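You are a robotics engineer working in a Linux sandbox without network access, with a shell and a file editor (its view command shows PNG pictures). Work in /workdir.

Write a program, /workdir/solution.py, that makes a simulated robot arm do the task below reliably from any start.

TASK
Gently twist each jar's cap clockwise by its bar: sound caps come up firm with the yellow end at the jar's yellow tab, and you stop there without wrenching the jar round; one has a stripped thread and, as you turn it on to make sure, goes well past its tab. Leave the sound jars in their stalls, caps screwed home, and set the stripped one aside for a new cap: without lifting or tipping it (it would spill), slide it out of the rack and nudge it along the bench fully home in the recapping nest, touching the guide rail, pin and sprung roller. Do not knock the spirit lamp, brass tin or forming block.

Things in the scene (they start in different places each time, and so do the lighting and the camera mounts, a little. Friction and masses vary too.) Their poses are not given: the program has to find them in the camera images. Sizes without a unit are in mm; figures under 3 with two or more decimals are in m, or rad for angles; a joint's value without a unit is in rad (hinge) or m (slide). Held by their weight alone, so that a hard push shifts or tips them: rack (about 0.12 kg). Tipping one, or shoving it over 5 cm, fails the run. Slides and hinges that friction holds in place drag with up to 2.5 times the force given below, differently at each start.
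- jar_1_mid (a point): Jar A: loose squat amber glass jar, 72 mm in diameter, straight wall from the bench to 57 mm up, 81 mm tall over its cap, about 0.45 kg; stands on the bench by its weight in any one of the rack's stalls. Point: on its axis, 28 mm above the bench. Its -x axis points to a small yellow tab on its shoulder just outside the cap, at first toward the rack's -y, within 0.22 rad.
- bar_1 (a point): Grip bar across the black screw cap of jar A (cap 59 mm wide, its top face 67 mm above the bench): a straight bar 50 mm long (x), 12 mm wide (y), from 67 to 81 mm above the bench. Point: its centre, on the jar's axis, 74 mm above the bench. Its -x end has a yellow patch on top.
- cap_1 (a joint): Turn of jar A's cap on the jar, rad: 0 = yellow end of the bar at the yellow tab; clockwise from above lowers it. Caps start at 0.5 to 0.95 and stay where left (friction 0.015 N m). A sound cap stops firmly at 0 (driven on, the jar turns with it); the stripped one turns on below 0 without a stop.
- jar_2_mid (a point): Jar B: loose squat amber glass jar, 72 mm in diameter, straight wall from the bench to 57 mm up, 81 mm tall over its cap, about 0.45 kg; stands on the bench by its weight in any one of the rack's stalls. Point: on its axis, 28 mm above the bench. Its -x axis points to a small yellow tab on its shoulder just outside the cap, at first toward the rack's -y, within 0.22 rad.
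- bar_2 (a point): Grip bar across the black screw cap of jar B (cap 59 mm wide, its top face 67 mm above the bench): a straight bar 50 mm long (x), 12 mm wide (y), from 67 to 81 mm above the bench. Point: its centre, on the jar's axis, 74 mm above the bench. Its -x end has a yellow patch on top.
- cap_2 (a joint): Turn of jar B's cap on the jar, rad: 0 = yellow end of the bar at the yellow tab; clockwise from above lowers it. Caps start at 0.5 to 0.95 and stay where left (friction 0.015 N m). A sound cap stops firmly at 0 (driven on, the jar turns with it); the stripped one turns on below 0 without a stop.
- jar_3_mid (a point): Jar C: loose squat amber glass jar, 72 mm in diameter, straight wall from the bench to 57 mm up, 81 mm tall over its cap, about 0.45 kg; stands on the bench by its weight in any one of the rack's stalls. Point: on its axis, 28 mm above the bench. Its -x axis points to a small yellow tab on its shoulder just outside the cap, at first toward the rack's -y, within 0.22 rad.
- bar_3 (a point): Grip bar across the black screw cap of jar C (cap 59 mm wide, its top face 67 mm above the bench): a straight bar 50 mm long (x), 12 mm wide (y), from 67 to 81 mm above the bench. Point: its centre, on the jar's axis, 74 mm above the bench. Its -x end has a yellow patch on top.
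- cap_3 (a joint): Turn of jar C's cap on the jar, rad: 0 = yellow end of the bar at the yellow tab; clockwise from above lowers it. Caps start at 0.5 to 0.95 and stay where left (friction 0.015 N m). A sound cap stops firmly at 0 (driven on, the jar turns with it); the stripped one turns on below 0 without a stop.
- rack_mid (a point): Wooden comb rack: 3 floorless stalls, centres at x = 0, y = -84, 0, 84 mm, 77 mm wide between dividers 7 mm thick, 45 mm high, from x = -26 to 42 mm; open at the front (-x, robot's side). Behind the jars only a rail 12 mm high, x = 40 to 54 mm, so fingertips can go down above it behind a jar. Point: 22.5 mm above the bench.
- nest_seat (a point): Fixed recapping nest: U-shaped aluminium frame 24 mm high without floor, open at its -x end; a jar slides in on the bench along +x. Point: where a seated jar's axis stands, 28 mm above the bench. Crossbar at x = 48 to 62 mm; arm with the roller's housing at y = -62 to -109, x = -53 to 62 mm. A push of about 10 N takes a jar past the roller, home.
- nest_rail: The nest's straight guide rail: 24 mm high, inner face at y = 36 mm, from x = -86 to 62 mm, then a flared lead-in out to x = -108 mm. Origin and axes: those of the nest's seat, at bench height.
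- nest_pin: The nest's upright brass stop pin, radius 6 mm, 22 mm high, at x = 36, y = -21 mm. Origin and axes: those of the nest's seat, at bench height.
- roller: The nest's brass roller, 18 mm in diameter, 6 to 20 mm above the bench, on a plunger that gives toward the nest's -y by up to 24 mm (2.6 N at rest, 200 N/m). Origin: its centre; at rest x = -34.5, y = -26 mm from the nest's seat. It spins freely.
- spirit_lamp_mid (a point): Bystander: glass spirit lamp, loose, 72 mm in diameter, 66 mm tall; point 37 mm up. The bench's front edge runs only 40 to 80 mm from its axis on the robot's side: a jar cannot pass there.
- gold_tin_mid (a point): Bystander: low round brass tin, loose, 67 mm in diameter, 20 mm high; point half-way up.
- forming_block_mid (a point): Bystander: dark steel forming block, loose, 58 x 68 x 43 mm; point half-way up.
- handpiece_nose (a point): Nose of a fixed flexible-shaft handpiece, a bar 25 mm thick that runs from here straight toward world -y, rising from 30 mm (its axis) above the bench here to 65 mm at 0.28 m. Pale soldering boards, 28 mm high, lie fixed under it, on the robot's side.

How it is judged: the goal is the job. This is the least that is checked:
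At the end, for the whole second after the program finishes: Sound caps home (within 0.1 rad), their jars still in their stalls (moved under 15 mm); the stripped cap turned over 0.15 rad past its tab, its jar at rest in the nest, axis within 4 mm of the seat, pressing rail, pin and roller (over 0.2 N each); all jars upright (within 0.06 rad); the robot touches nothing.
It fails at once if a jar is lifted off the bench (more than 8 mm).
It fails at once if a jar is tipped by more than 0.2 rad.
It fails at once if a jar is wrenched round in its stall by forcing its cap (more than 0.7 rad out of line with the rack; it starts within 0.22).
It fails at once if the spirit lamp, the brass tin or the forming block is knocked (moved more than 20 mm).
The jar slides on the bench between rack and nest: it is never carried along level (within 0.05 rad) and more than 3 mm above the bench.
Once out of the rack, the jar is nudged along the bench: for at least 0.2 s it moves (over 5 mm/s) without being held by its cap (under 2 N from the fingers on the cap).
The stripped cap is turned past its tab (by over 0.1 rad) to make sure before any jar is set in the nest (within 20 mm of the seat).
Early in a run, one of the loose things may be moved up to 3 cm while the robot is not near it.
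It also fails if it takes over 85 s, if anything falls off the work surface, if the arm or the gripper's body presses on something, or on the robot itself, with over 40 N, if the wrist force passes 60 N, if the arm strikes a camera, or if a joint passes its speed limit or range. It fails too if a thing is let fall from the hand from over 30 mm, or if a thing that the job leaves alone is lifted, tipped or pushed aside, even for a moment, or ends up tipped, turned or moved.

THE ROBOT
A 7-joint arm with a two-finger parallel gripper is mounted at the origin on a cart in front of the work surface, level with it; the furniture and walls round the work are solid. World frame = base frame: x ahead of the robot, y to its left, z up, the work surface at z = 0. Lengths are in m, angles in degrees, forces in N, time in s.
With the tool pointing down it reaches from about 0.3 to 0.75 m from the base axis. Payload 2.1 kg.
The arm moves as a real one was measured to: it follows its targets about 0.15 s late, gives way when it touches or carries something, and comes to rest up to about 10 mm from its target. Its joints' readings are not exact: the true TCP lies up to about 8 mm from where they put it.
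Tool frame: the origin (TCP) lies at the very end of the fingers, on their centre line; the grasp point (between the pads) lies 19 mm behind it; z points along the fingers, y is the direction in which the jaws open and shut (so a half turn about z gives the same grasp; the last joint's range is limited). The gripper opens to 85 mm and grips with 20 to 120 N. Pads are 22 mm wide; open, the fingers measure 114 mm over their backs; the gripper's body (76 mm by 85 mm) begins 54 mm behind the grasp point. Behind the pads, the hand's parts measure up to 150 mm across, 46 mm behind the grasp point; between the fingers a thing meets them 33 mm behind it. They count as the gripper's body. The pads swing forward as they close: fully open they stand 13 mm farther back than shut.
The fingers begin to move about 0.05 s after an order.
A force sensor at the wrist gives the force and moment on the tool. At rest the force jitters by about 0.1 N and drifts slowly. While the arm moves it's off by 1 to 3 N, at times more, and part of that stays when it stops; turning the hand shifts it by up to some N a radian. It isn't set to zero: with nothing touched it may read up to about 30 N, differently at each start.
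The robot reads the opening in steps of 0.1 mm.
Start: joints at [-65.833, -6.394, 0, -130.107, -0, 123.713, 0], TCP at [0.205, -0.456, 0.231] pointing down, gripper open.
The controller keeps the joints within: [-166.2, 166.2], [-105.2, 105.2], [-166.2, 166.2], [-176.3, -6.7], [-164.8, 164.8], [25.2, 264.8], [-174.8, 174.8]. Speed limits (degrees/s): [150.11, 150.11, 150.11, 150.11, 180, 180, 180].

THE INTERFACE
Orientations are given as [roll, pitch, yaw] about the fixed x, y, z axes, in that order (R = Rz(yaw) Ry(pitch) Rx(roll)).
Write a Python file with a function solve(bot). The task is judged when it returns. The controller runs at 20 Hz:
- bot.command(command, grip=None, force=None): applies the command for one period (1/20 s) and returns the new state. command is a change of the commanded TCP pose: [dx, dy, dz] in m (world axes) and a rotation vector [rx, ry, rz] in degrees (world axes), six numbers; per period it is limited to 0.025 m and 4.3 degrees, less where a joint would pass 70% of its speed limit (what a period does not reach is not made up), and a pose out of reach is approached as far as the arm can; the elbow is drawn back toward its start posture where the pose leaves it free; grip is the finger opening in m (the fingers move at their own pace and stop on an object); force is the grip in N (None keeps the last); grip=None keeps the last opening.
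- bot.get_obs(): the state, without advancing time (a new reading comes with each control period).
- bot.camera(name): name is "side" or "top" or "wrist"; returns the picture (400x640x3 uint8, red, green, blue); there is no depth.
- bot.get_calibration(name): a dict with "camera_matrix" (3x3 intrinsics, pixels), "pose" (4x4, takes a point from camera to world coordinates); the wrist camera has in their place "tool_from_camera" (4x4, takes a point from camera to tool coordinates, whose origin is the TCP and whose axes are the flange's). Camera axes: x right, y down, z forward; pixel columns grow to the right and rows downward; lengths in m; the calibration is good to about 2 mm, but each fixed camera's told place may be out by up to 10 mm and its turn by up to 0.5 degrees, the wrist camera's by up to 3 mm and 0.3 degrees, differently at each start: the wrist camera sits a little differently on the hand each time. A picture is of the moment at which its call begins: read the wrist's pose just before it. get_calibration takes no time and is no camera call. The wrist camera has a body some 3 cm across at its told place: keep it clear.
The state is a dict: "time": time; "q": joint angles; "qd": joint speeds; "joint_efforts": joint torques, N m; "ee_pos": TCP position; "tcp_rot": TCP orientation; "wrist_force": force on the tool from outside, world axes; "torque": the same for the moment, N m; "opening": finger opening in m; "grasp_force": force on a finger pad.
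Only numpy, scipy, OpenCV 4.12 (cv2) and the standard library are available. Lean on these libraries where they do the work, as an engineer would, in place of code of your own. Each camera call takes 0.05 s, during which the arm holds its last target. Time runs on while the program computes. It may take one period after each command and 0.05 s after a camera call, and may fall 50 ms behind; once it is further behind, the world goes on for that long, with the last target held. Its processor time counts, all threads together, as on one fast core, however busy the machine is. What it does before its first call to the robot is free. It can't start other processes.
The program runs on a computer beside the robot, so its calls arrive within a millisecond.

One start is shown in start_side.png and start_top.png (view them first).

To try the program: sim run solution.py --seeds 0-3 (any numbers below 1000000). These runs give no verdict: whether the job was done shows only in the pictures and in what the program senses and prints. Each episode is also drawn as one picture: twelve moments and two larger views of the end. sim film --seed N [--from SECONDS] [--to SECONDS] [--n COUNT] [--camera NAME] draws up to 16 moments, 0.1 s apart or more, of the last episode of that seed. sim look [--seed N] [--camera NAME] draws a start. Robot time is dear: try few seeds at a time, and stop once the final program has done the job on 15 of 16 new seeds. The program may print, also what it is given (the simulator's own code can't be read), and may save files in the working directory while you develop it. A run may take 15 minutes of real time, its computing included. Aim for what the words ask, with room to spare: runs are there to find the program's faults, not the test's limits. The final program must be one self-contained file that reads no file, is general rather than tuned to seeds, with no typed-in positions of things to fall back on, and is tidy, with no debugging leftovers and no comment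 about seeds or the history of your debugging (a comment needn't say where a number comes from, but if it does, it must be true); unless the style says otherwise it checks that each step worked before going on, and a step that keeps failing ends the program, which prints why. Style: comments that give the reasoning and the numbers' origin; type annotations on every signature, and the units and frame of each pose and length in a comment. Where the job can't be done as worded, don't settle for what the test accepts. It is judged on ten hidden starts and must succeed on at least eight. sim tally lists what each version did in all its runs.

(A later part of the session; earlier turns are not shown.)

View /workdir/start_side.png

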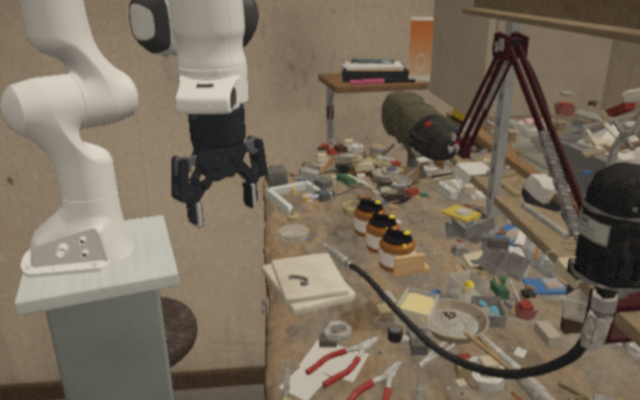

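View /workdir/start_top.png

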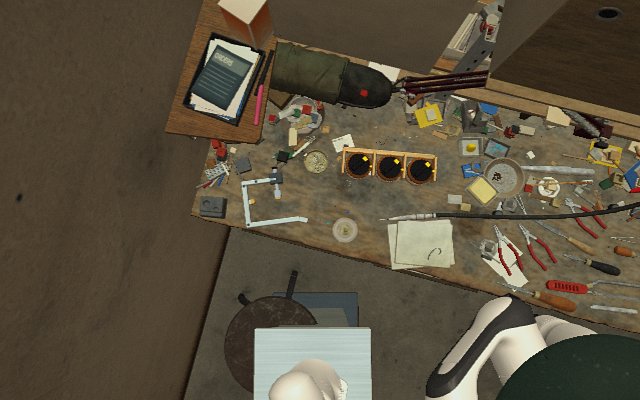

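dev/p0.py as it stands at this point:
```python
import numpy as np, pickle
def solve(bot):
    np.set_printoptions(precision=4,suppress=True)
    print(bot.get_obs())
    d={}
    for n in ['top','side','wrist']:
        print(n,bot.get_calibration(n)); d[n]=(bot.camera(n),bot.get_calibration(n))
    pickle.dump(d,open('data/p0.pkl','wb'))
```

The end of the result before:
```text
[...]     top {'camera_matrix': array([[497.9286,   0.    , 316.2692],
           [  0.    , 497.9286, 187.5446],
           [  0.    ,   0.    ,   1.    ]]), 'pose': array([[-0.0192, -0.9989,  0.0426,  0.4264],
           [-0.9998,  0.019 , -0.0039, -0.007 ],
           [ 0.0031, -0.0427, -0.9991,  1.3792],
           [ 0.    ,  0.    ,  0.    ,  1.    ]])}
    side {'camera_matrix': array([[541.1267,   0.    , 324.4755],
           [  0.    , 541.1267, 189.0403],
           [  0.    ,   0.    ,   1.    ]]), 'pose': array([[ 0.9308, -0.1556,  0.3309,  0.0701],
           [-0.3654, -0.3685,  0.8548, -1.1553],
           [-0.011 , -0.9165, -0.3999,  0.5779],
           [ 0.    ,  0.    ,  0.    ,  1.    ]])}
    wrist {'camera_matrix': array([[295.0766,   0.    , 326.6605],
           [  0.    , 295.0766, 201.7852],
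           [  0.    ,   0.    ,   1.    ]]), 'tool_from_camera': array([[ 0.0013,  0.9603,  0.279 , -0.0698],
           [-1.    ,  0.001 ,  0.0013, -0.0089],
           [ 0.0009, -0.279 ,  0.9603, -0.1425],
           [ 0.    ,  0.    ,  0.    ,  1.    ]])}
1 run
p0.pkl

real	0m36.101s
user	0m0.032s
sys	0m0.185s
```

```bash
cd /workdir; cat > dev/ortho.py <<'E'
import numpy as np,cv2,pickle
def ortho(img,K,T,z,x0=0.2,x1=0.8,y0=-0.35,y1=0.5,s=2000,grid=True):
    xs=np.arange(x1,x0,-1/s); ys=np.arange(y1,y0,-1/s)
    Y,X=np.meshgrid(ys,xs); P=np.stack([X,Y,np.full_like(X,z)],-1)
    c=(P-T[:3,3])@T[:3,:3]; u=c@K.T; u=u[...,:2]/u[...,2:]
    o=cv2.remap(img[...,::-1].copy(),u[...,0].astype('f'),u[...,1].astype('f'),cv2.INTER_CUBIC)
    if grid:
      for x in np.arange(0,1,.1):
        r=int((x1-x)*s); cv2.line(o,(0,r),(o.shape[1],r),(0,255,0),1); cv2.putText(o,'%.1f'%x,(2,r-2),0,.6,(0,255,0),2)
      for y in np.arange(-.5,.6,.1):
        r=int((y1-y)*s); cv2.line(o,(r,0),(r,o.shape[0]),(0,255,0),1); cv2.putText(o,'%.1f'%y,(r+2,20),0,.6,(0,255,0),2)
    return o
if __name__=='__main__':
    d=pickle.load(open('data/p0.pkl','rb')); im,c=d['top']
    cv2.imwrite('a.png',ortho(im,c['camera_matrix'],c['pose'],0.024))
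E
python3 dev/ortho.py
```

View /workdir/a.png

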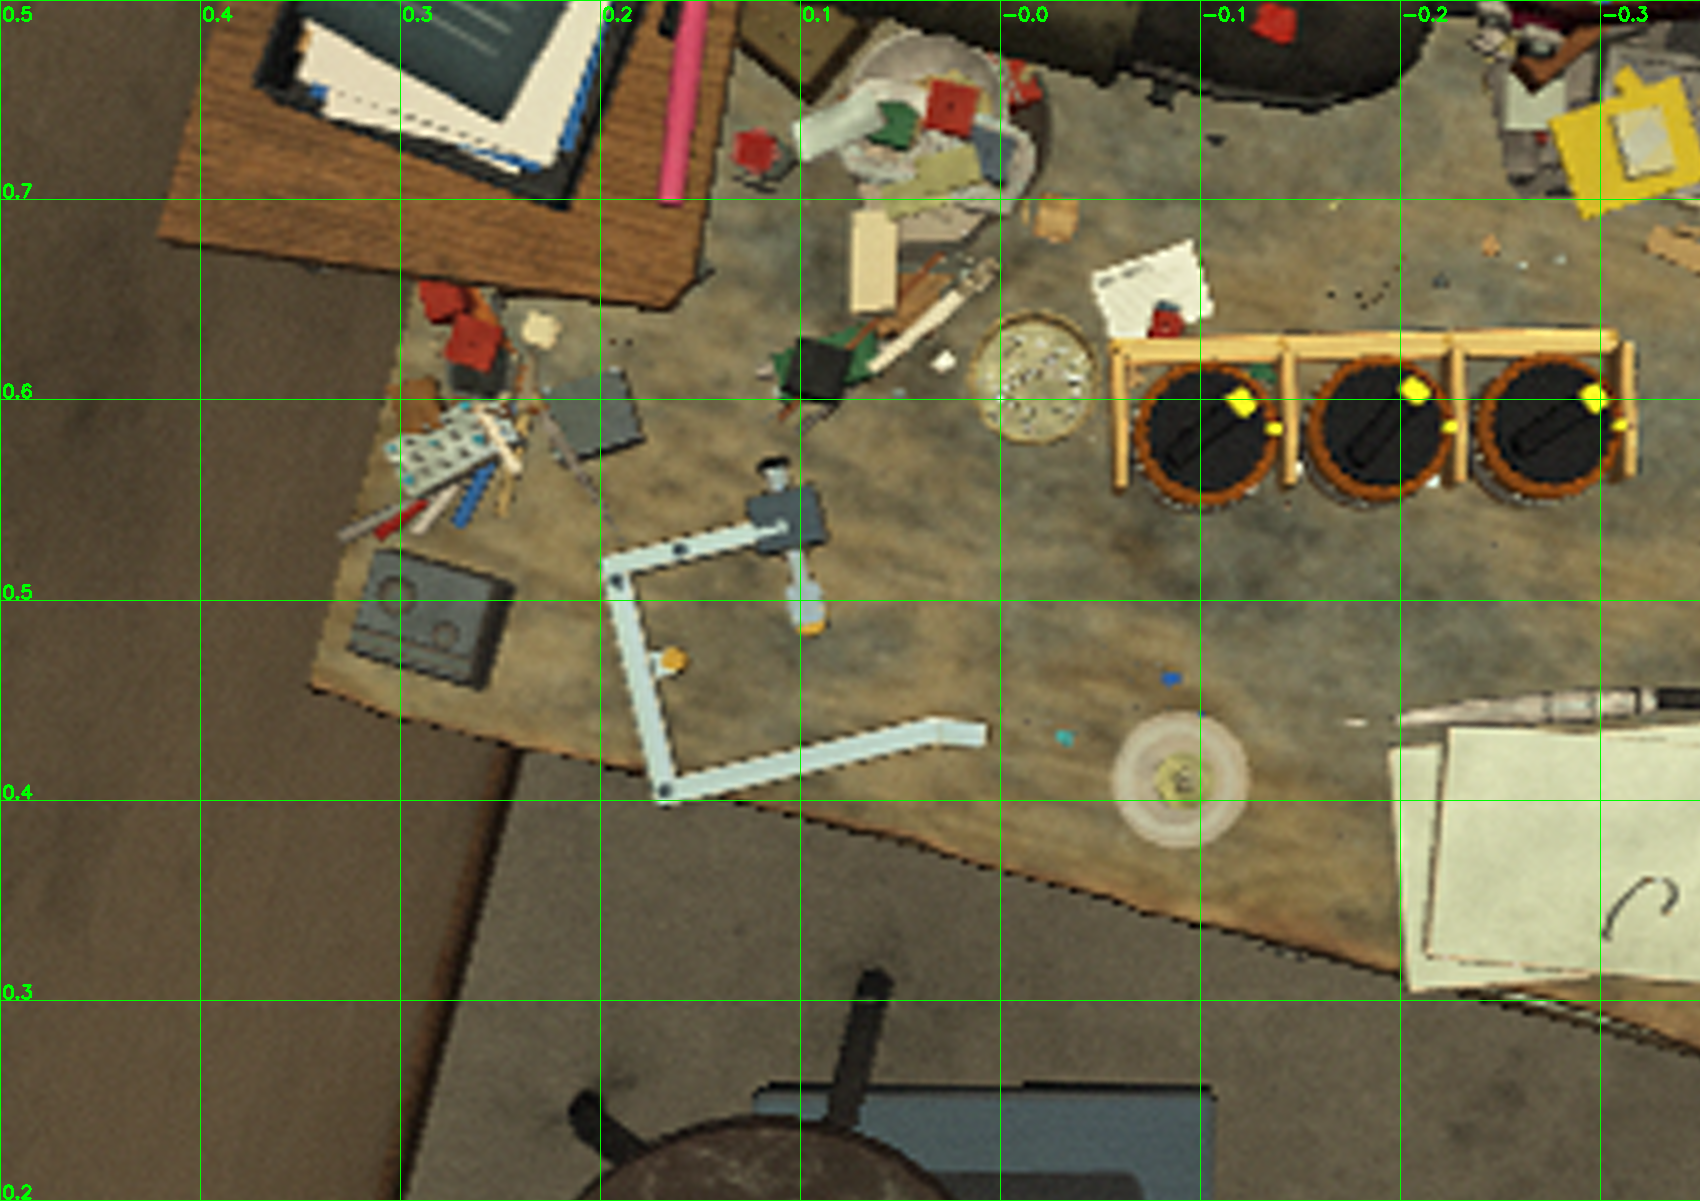

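```bash
cd /workdir; python3 - <<'E'
import pickle,numpy as np,cv2
d=pickle.load(open('data/p0.pkl','rb'))
def P(c): return c['camera_matrix']@np.linalg.inv(c['pose'])[:3]
def red(im,box):
    x0,y0,x1,y1=box; s=im[y0:y1,x0:x1].astype(int); m=(s[...,0]-s[...,1])>45; yy,xx=np.nonzero(m); return np.array([xx.mean()+x0,yy.mean()+y0])
a=red(d['top'][0],(345,70,375,105)); b=red(d['side'][0],(405,105,445,140)); print(a,b)
X=cv2.triangulatePoints(P(d['top'][1]),P(d['side'][1]),a,b); print((X[:3]/X[3]).T)
E
cat > dev/p1.py <<'E'
import numpy as np, pickle, time
from scipy.spatial.transform import Rotation as R
def solve(bot):
    np.set_printoptions(precision=4,suppress=True)
    o=bot.get_obs(); cp=o['ee_pos'].copy(); cr=R.from_euler('xyz',o['tcp_rot'],degrees=True)
    log=[]; pics=[]
    cal={n:bot.get_calibration(n) for n in ['top','side','wrist']}
    top=bot.camera('top')
    def step(p,r,**k):
        nonlocal cp,cr
        o=bot.command(np.r_[p-cp,(r*cr.inv()).as_rotvec(degrees=True)],**k); cp=p.copy(); cr=r
        log.append((cp,cr.as_quat(),o)); return o
    def move(p,yaw,T,wait=1.0,tilt=0,**k):
        p=np.array(p); p0=cp.copy(); y0=move.yaw; t0=move.tilt; n=int(T*20)
        for i in range(1,n+1):
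            s=i/n; s=s*s*(3-2*s)
            step(p0+(p-p0)*s,R.from_euler('xyz',[180,-(t0+(tilt-t0)*s),y0+(yaw-y0)*s],degrees=True),**k)
        move.yaw=yaw; move.tilt=tilt
        for i in range(int(wait*20)): o=step(cp,cr)
        o=bot.get_obs(); pics.append((o,bot.camera('wrist')))
        print(o['time'],(o['ee_pos']-cp)*1000,(R.from_euler('xyz',o['tcp_rot'],degrees=True)*cr.inv()).as_rotvec(degrees=True),o['q'].round(0),o['wrist_force'],o['torque'])
    move.yaw=o['tcp_rot'][2]; move.tilt=0
    move([.5,-.2,.2],90,3,grip=.035)
    move([.58,-.26,.12],120,1.5)
    move([.58,-.18,.12],130,1)
    move([.58,-.1,.12],130,1)
    move([.5,-.1,.15],90,1)
    move([.48,.1,.15],90,1.5)
    move([.5,-.1,.15],90,1.5,tilt=15,grip=.024)
    move([.5,-.25,.13],90,1.5,tilt=0,grip=0)
    pickle.dump((cal,top,log,pics),open('data/p1_%d.pkl'%time.time(),'wb'))
E
time sim run dev/p1.py --seeds 3; ls data
```

```text
[359.72340426  76.12765957] [436.73333333 112.96666667]
[[ 0.74017151 -0.12171935  0.23713471]]
seed 3: ran (21.8 s, 0.05 s of it while the program computed)
  peaks (forces smoothed over 0.04 s; joint_speed as a share of its limit): {'wrist_N': 0.88, 'joint_speed': 0.31}
  printed:
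    4.05 [-4.4786  3.4842  0.2855] [ 0.588   0.2299 -0.9285] [ -30.    2.    9. -125.    0.  127. -111.] [ 2.5079 -0.6108  0.1741] [-0.0964  0.0369 -0.0189]
    6.6 [-4.6169  4.1261  0.3766] [ 0.8011  0.3737 -0.8492] [ -28.   23.    5. -108.   -2.  130. -142.] [ 2.8113 -0.5561  0.3868] [-0.1236  0.016  -0.019 ]
    8.65 [ 0.1862  1.4227 -3.5891] [ 0.8806  1.3251 -0.7887] [ -22.   21.    5. -112.   -2.  131. -145.] [ 2.9732 -0.7663  0.1208] [-0.1247 -0.0392 -0.021 ]
    10.7 [-0.2223 -0.7134 -3.7131] [0.3629 1.4933 0.8589] [ -14.   18.    4. -116.   -2.  133. -140.] [ 2.9196 -0.8574  0.074 ] [-0.1138 -0.0329 -0.01  ]
    12.75 [-1.6611 -2.5887 -2.0641] [-0.2368  1.5507  1.1362] [ -11.    3.   -0. -132.   -1.  134. -102.] [ 2.824  -0.7271  0.0496] [-0.0823 -0.0037 -0.0284]
    15.3 [-1.0875 -3.0341 -2.8791] [-0.5979  1.3036  1.0428] [   4.   -0.    7. -136.   -0.  135.  -79.] [ 2.6047 -0.6726  0.0904] [-0.0646 -0.0036 -0.0223]
    17.85 [-1.1231 -2.4155 -1.2864] [-1.3075 -0.386  -0.4384] [ -11.    5.   -6. -130.   18.  130. -119.] [ 2.7223 -0.3608  0.1927] [-0.3979  0.0643 -0.0231]
    20.4 [-4.9616  5.8937  1.095 ] [1.2537 0.4311 0.4988] [ -20.   11.   -6. -125.    3.  134. -119.] [ 2.7022 -0.3655  0.1362] [-0.0994  0.031  -0.0228]
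seed 3 drawn, picture: /workdir/pics/film_2_3.png
1 run
p0.pkl
p1_1799222282.pkl

real	1m29.300s
user	0m0.056s
sys	0m0.008s
```

```bash
cd /workdir; python3 - <<'E'
import pickle,numpy as np,cv2,glob
cal,top,log,pics=pickle.load(open(glob.glob('data/p1_*')[0],'rb'))
ims=[p[1][...,::-1] for p in pics]+[top[...,::-1]]
cv2.imwrite('a.png',np.vstack([np.hstack(ims[i:i+3]) for i in (0,3,6)]))
from scipy.spatial.transform import Rotation as R
np.set_printoptions(precision=2,suppress=True,linewidth=160)
for cp,q,o in log[80:215:3]:
    print('%.2f'%o['time'],cp*1000,(o['ee_pos']-cp)*1000,(R.from_euler('xyz',o['tcp_rot'],degrees=True)*R.from_quat(q).inv()).as_rotvec(degrees=True),o['wrist_force'],o['torque']*100)
E
python3 -c "import matplotlib; print(matplotlib.__version__)"
```

View /workdir/a.png

View /workdir/pics/film_2_3.png

```text
4.15 [ 500.26 -200.2   199.74] [-4.7   3.67  0.56] [ 0.58  0.23 -1.02] [ 2.62 -0.59  0.06] [-9.96  3.2  -2.88]
4.30 [ 503.89 -202.92  196.11] [-8.31  6.31  4.08] [ 0.58  0.24 -2.21] [ 2.58 -0.45  0.34] [-8.76  4.58 -3.63]
4.45 [ 511.03 -208.28  188.97] [-14.07  10.18   9.28] [ 0.67  0.35 -3.8 ] [ 2.02 -0.32  0.81] [-7.7   5.11 -1.54]
4.60 [ 520.74 -215.56  179.26] [-18.01  13.04  12.63] [ 0.84  0.3  -5.2 ] [ 2.34 -0.02  0.71] [-8.22  4.98 -2.67]
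4.75 [ 532.05 -224.04  167.95] [-20.04  14.53  13.58] [ 0.97  0.25 -6.18] [ 2.76 -0.31  0.19] [-10.65   4.72  -1.56]
4.90 [ 543.99 -233.    156.01] [-20.72  15.17  13.61] [ 1.04  0.24 -6.67] [ 2.22  0.07 -0.24] [-11.82   4.26  -1.7 ]
5.05 [ 555.62 -241.72  144.38] [-20.32  15.33  13.13] [ 1.08  0.26 -6.67] [ 2.85 -1.1  -0.26] [-11.72   2.8   -1.94]
5.20 [ 565.97 -249.48  134.03] [-18.91  14.79  11.77] [ 1.1   0.3  -6.22] [ 2.44 -0.97  0.01] [-13.29   1.61  -2.59]
5.35 [ 574.07 -255.56  125.93] [-16.37  13.39   9.27] [ 1.11  0.36 -5.3 ] [ 3.42 -0.62  0.37] [-13.32   1.06  -2.07]
5.50 [ 578.98 -259.24  121.02] [-12.61  10.96   5.72] [ 1.14  0.43 -3.92] [ 2.83 -0.98 -0.31] [-13.    -1.08  -1.84]
5.65 [ 580. -260.  120.] [-7.46  7.6   1.45] [ 1.17  0.39 -2.19] [ 3.25 -0.77  0.26] [-15.22  -0.97  -2.64]
5.80 [ 580. -260.  120.] [-4.8   5.79 -0.05] [ 1.18  0.3  -1.34] [ 2.94 -0.81 -0.16] [-13.55  -0.61  -2.99]
5.95 [ 580. -260.  120.] [-4.18  5.21  0.6 ] [ 1.13  0.22 -1.09] [ 2.84 -0.67  0.13] [-12.74   1.12  -2.24]
6.10 [ 580. -260.  120.] [-4.26  4.88  0.6 ] [ 1.07  0.24 -0.99] [ 2.8  -0.72  0.09] [-12.9    1.57  -2.64]
6.25 [ 580. -260.  120.] [-4.34  4.74  0.51] [ 0.99  0.28 -0.93] [ 2.68 -0.61  0.17] [-12.91   0.83  -1.65]
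6.40 [ 580. -260.  120.] [-4.46  4.48  0.46] [ 0.91  0.32 -0.9 ] [ 2.92 -0.47  0.03] [-13.12   0.12  -2.95]
6.55 [ 580. -260.  120.] [-4.62  4.19  0.37] [ 0.83  0.37 -0.86] [ 2.77 -0.57  0.08] [-12.35   0.52  -2.65]
6.75 [ 580.   -257.76  120.  ] [-4.72  1.63  0.36] [ 0.73  0.41 -1.1 ] [ 2.89 -0.52  0.26] [-12.42   0.61  -1.85]
6.90 [ 580.  -247.5  120. ] [-3.92 -6.8   0.32] [ 0.71  0.43 -2.07] [ 2.65 -1.23 -0.18] [-16.07   3.33  -1.41]
7.05 [ 580.   -231.84  120.  ] [ -0.81 -13.75  -0.24] [ 0.73  0.51 -2.93] [ 3.26 -1.36  0.4 ] [-16.71   0.22  -0.77]
7.20 [ 580.   -214.02  120.  ] [  1.75 -15.71  -3.44] [ 0.87  0.94 -3.38] [ 2.91 -1.31 -0.27] [-13.76  -1.78  -2.98]
7.35 [ 580.   -197.28  120.  ] [  2.86 -13.81  -5.53] [ 1.05  1.34 -3.39] [ 2.77 -0.74 -0.  ] [-12.35  -3.57  -2.86]
7.50 [ 580.   -184.86  120.  ] [ 2.78 -9.12 -4.65] [ 1.13  1.43 -2.92] [ 3.75 -0.61  0.22] [-11.03  -3.81  -2.99]
7.65 [ 580. -180.  120.] [ 1.76 -1.74 -3.58] [ 1.12  1.41 -1.97] [ 2.63 -0.6   0.25] [-8.63 -2.29 -1.32]
7.80 [ 580. -180.  120.] [ 0.71  2.71 -3.3 ] [ 1.07  1.35 -1.21] [ 2.73 -0.86  0.14] [-9.43 -2.24 -2.96]
7.95 [ 580. -180.  120.] [ 0.51  2.76 -3.42] [ 1.05  1.3  -0.98] [ 2.82 -0.91  0.12] [-13.67  -2.02  -2.45]
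8.10 [ 580. -180.  120.] [ 0.48  2.49 -3.48] [ 1.04  1.28 -0.91] [ 3.01 -0.87  0.03] [-13.64  -2.46  -1.75]
8.25 [ 580. -180.  120.] [ 0.36  2.03 -3.46] [ 1.03  1.28 -0.87] [ 2.89 -0.8  -0.03] [-13.01  -2.01  -1.72]
8.40 [ 580. -180.  120.] [ 0.22  1.58 -3.51] [ 0.99  1.29 -0.85] [ 2.89 -1.04  0.09] [-14.27  -1.32  -1.96]
8.55 [ 580. -180.  120.] [ 0.22  1.49 -3.55] [ 0.93  1.31 -0.81] [ 2.97 -0.95 -0.07] [-14.47  -2.96  -0.98]
8.75 [ 580.   -179.42  120.  ] [ 0.16  0.75 -3.64] [ 0.84  1.34 -0.76] [ 2.95 -0.78 -0.06] [-11.6   -2.41  -1.67]
8.90 [ 580.   -171.68  120.  ] [ 0.23 -6.41 -3.73] [ 0.8   1.36 -0.69] [ 2.98 -1.47 -0.07] [-16.41  -2.86  -1.57]
9.05 [ 580.   -157.46  120.  ] [  0.67 -13.88  -4.25] [ 0.8   1.43 -0.07] [ 3.18 -0.93 -0.24] [-18.29  -3.49  -2.06]
9.20 [ 580. -140.  120.] [  1.26 -16.75  -4.56] [0.76 1.51 0.77] [ 3.06 -1.16  0.3 ] [-15.03  -2.78  -0.96]
9.35 [ 580.   -122.54  120.  ] [  1.45 -15.82  -4.42] [0.69 1.58 1.05] [ 2.68 -0.92  0.24] [-13.08  -4.23  -2.05]
9.50 [ 580.   -108.32  120.  ] [  1.13 -12.53  -4.09] [0.6  1.59 1.09] [ 3.39 -1.43  0.84] [-10.4   -3.65  -1.42]
9.65 [ 580.   -100.58  120.  ] [ 0.65 -6.47 -3.83] [0.54 1.57 1.06] [ 2.68 -0.6   0.17] [-8.29 -3.57 -2.03]
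9.80 [ 580. -100.  120.] [ 0.17  0.14 -3.71] [0.49 1.53 1.  ] [ 2.78 -0.25  0.24] [-6.46 -3.41 -0.86]
9.95 [ 580. -100.  120.] [-0.08  0.52 -3.6 ] [0.47 1.49 0.94] [ 2.9  -1.02  0.15] [-12.94  -2.86  -1.73]
10.10 [ 580. -100.  120.] [-0.04  0.38 -3.6 ] [0.47 1.48 0.93] [ 3.06 -0.81  0.09] [-11.69  -3.22  -1.87]
10.25 [ 580. -100.  120.] [-0.1   0.02 -3.63] [0.46 1.47 0.9 ] [ 2.93 -0.97  0.01] [-11.63  -4.51  -2.77]
10.40 [ 580. -100.  120.] [-0.17 -0.43 -3.6 ] [0.45 1.47 0.86] [ 2.88 -0.85 -0.08] [-10.9   -3.4   -2.04]
10.55 [ 580. -100.  120.] [-0.25 -0.67 -3.7 ] [0.41 1.49 0.84] [ 2.82 -0.85  0.09] [-11.56  -2.48  -1.81]
10.70 [ 580. -100.  120.] [-0.22 -0.71 -3.71] [0.36 1.49 0.86] [ 2.92 -0.86  0.07] [-11.38  -3.29  -1.  ]
10.90 [ 575.14 -100.    121.82] [ 4.52 -0.91 -5.58] [0.33 1.5  3.23] [ 2.95 -0.89  0.01] [-10.4   -4.27  -2.32]
Traceback (most recent call last):
  File "<string>", line 1, in <module>
    import matplotlib; print(matplotlib.__version__)
    ^^^^^^^^^^^^^^^^^
ModuleNotFoundError: No module named 'matplotlib'
```

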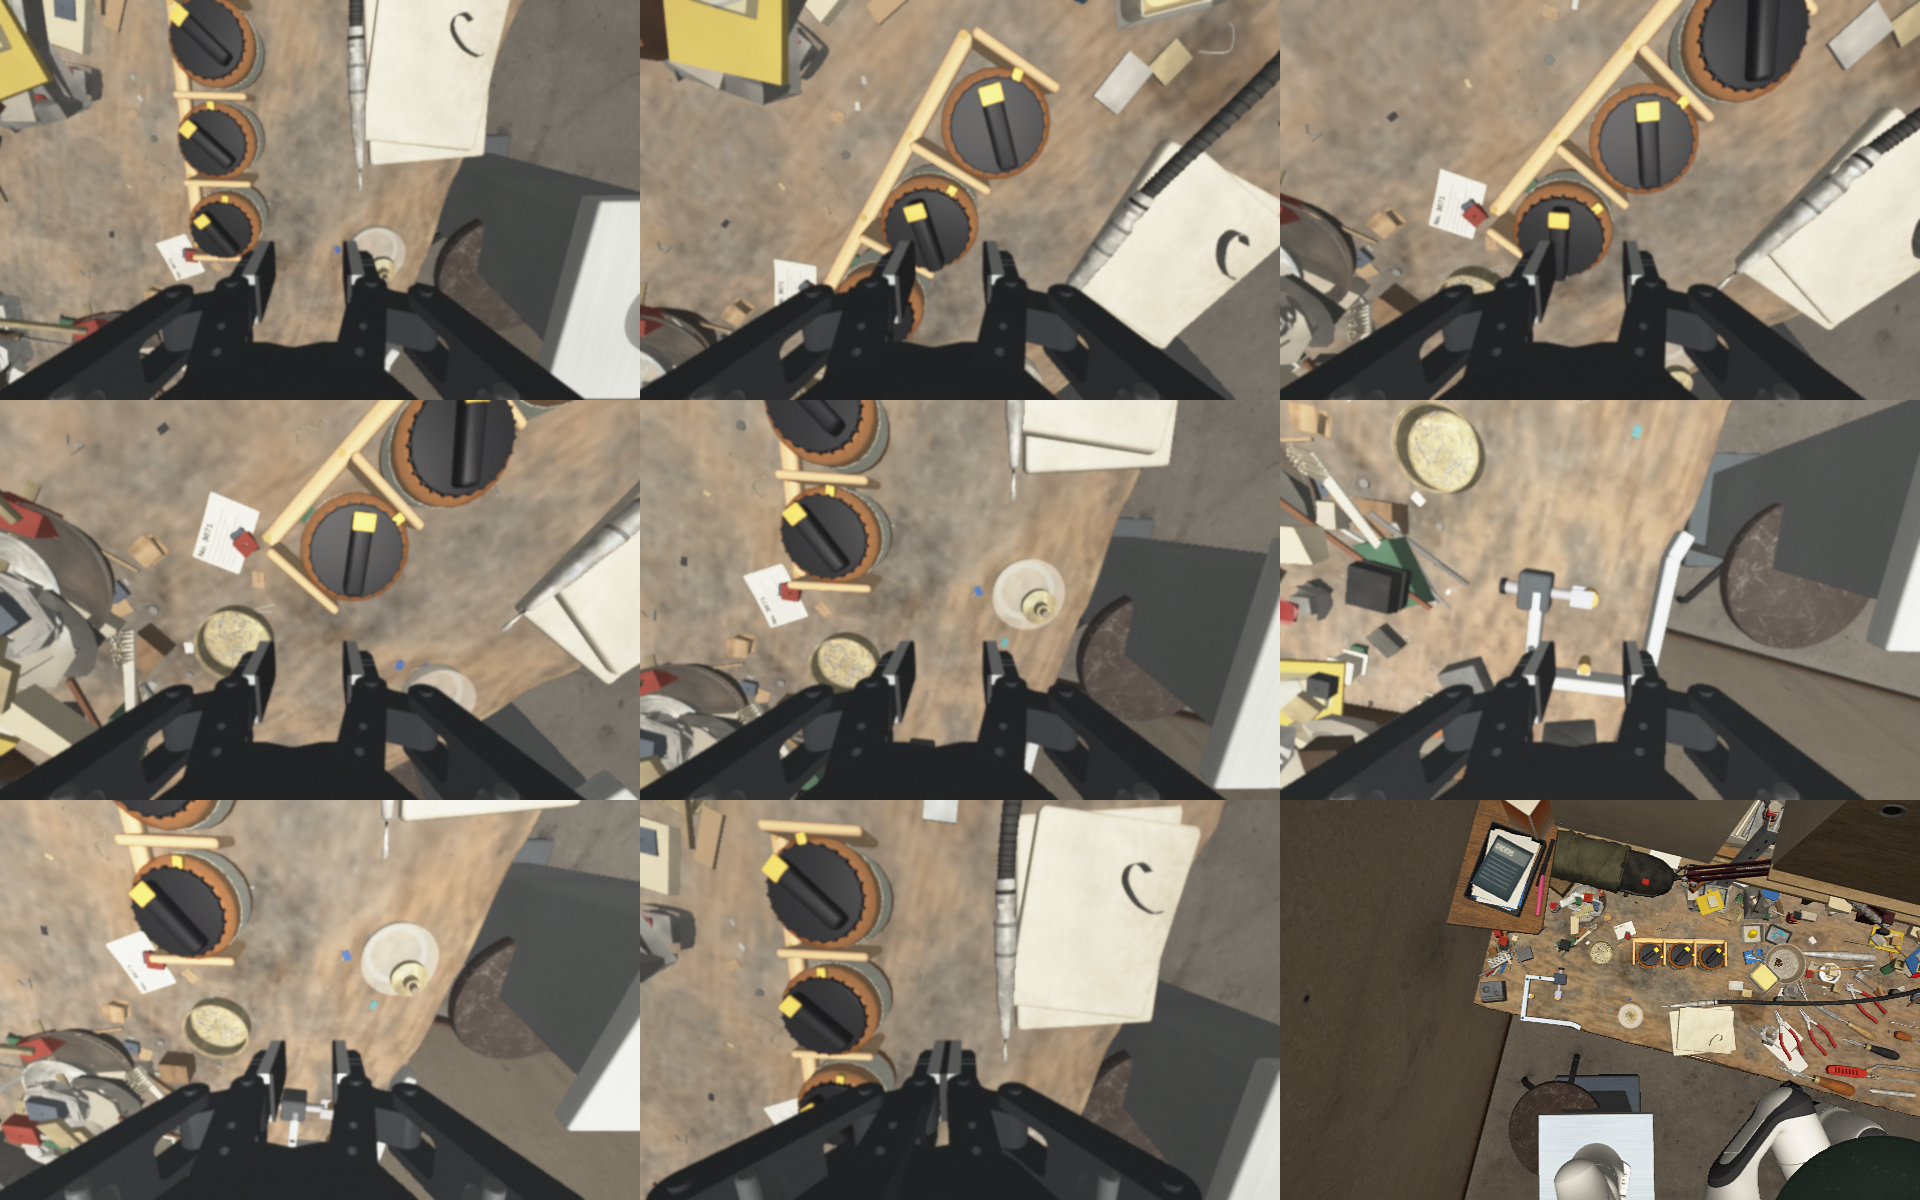

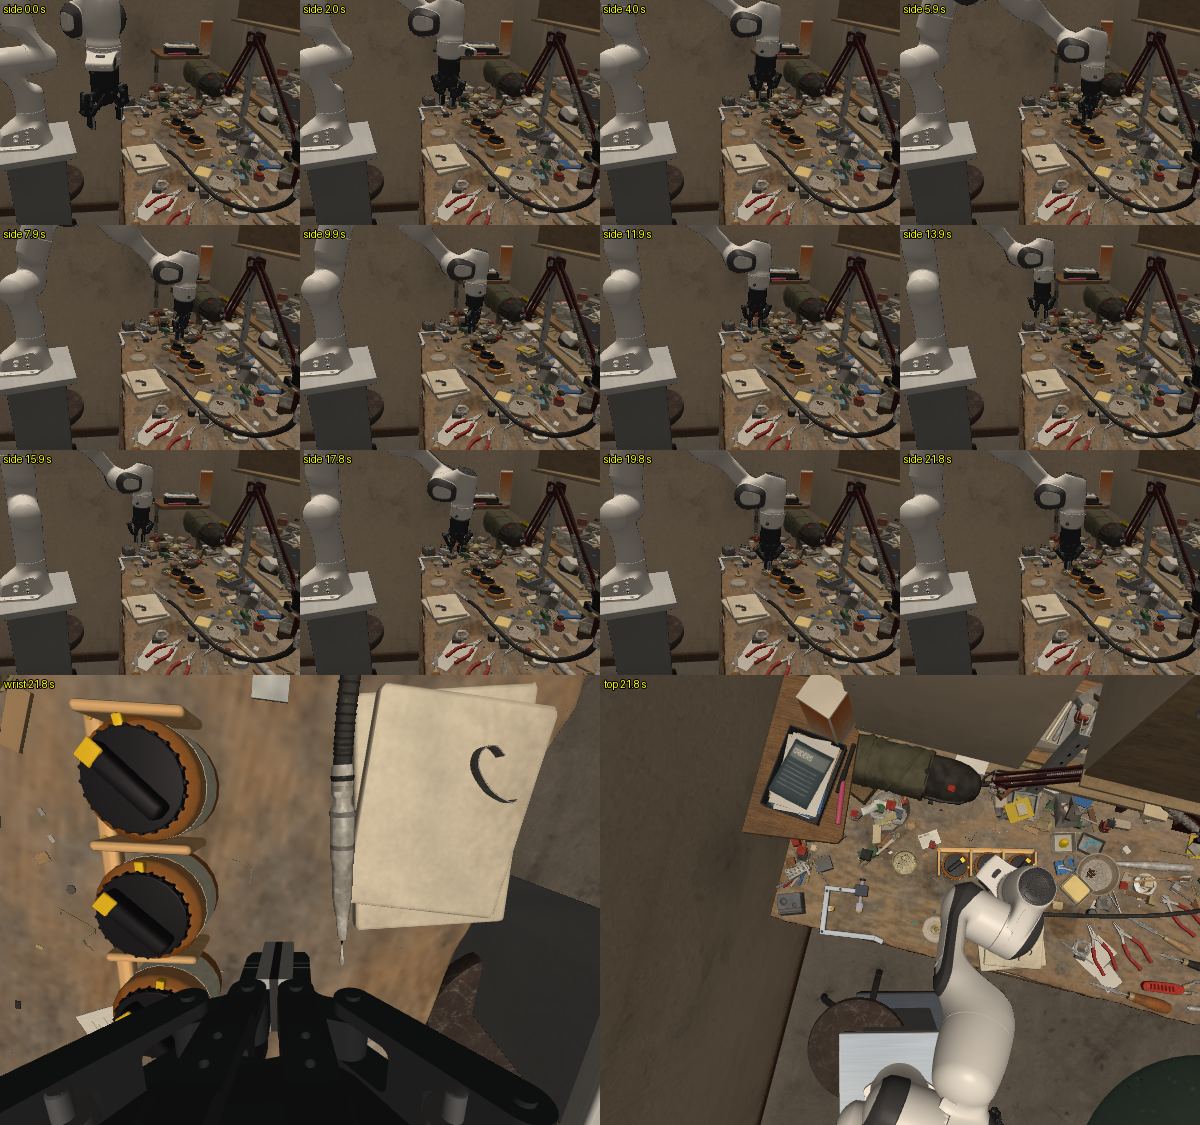

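```bash
cd /workdir; for s in 4 5 6 7 8 9 10 11 12 13 14 15; do p=$(sim look --seed $s --camera top | awk '{print $2}'); cp $p data/top_$s.png; done; for s in 1 2 3; do cp pics/look_$s.png data/top_$s.png; done; cp start_top.png data/top_0.png
python3 -c "
import cv2,numpy as np
c=[cv2.resize(cv2.imread('data/top_%d.png'%i)[110:280,190:490],None,fx=2.1,fy=2.1,interpolation=cv2.INTER_CUBIC) for i in range(4,16)]
cv2.imwrite('a.png',np.vstack([np.hstack(c[i:i+3]) for i in (0,3,6,9)]))"
cat > dev/v1.py <<'E'
import pickle,numpy as np,cv2,glob
from ortho import ortho
from scipy.spatial.transform import Rotation as R
cal,top,log,pics=pickle.load(open(glob.glob('data/p1_*')[0],'rb'))
print(cal['wrist'])
def T(o):
    t=np.eye(4); t[:3,:3]=R.from_euler('xyz',o['tcp_rot'],degrees=True).as_matrix(); t[:3,3]=o['ee_pos']; return t@cal['wrist']['tool_from_camera']
K=cal['wrist']['camera_matrix']
def O(i,z,x,y,h): return cv2.resize(ortho(pics[i][1],K,T(pics[i][0]),z,x-h,x+h,y-h,y+h,s=300/h,grid=False),(600,600))
a=np.hstack([O(2,.067,.58,-.19,.06),O(5,.024,.45,.11,.12),O(4,.03,.41,-.09,.06)])
b=np.hstack([cv2.resize(pics[i][1][210:330,245:365,::-1],None,fx=5,fy=5,interpolation=cv2.INTER_CUBIC) for i in (4,7)]+[O(7,.035,.46,-.26,.12)])
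cv2.imwrite('b.png',np.vstack([a,b]))
E
python3 dev/v1.py
```

View /workdir/a.png

View /workdir/b.png

```text
{'camera_matrix': array([[295.07658955,   0.        , 326.66050943],
       [  0.        , 295.07658955, 201.78524786],
       [  0.        ,   0.        ,   1.        ]]), 'tool_from_camera': array([[ 1.33539411e-03,  9.60280178e-01,  2.79034399e-01,
        -6.98143657e-02],
       [-9.99998666e-01,  1.01986122e-03,  1.27597104e-03,
        -8.88840473e-03],
       [ 9.40713329e-04, -2.79035731e-01,  9.60280259e-01,
        -1.42467223e-01],
       [ 0.00000000e+00,  0.00000000e+00,  0.00000000e+00,
         1.00000000e+00]])}
```

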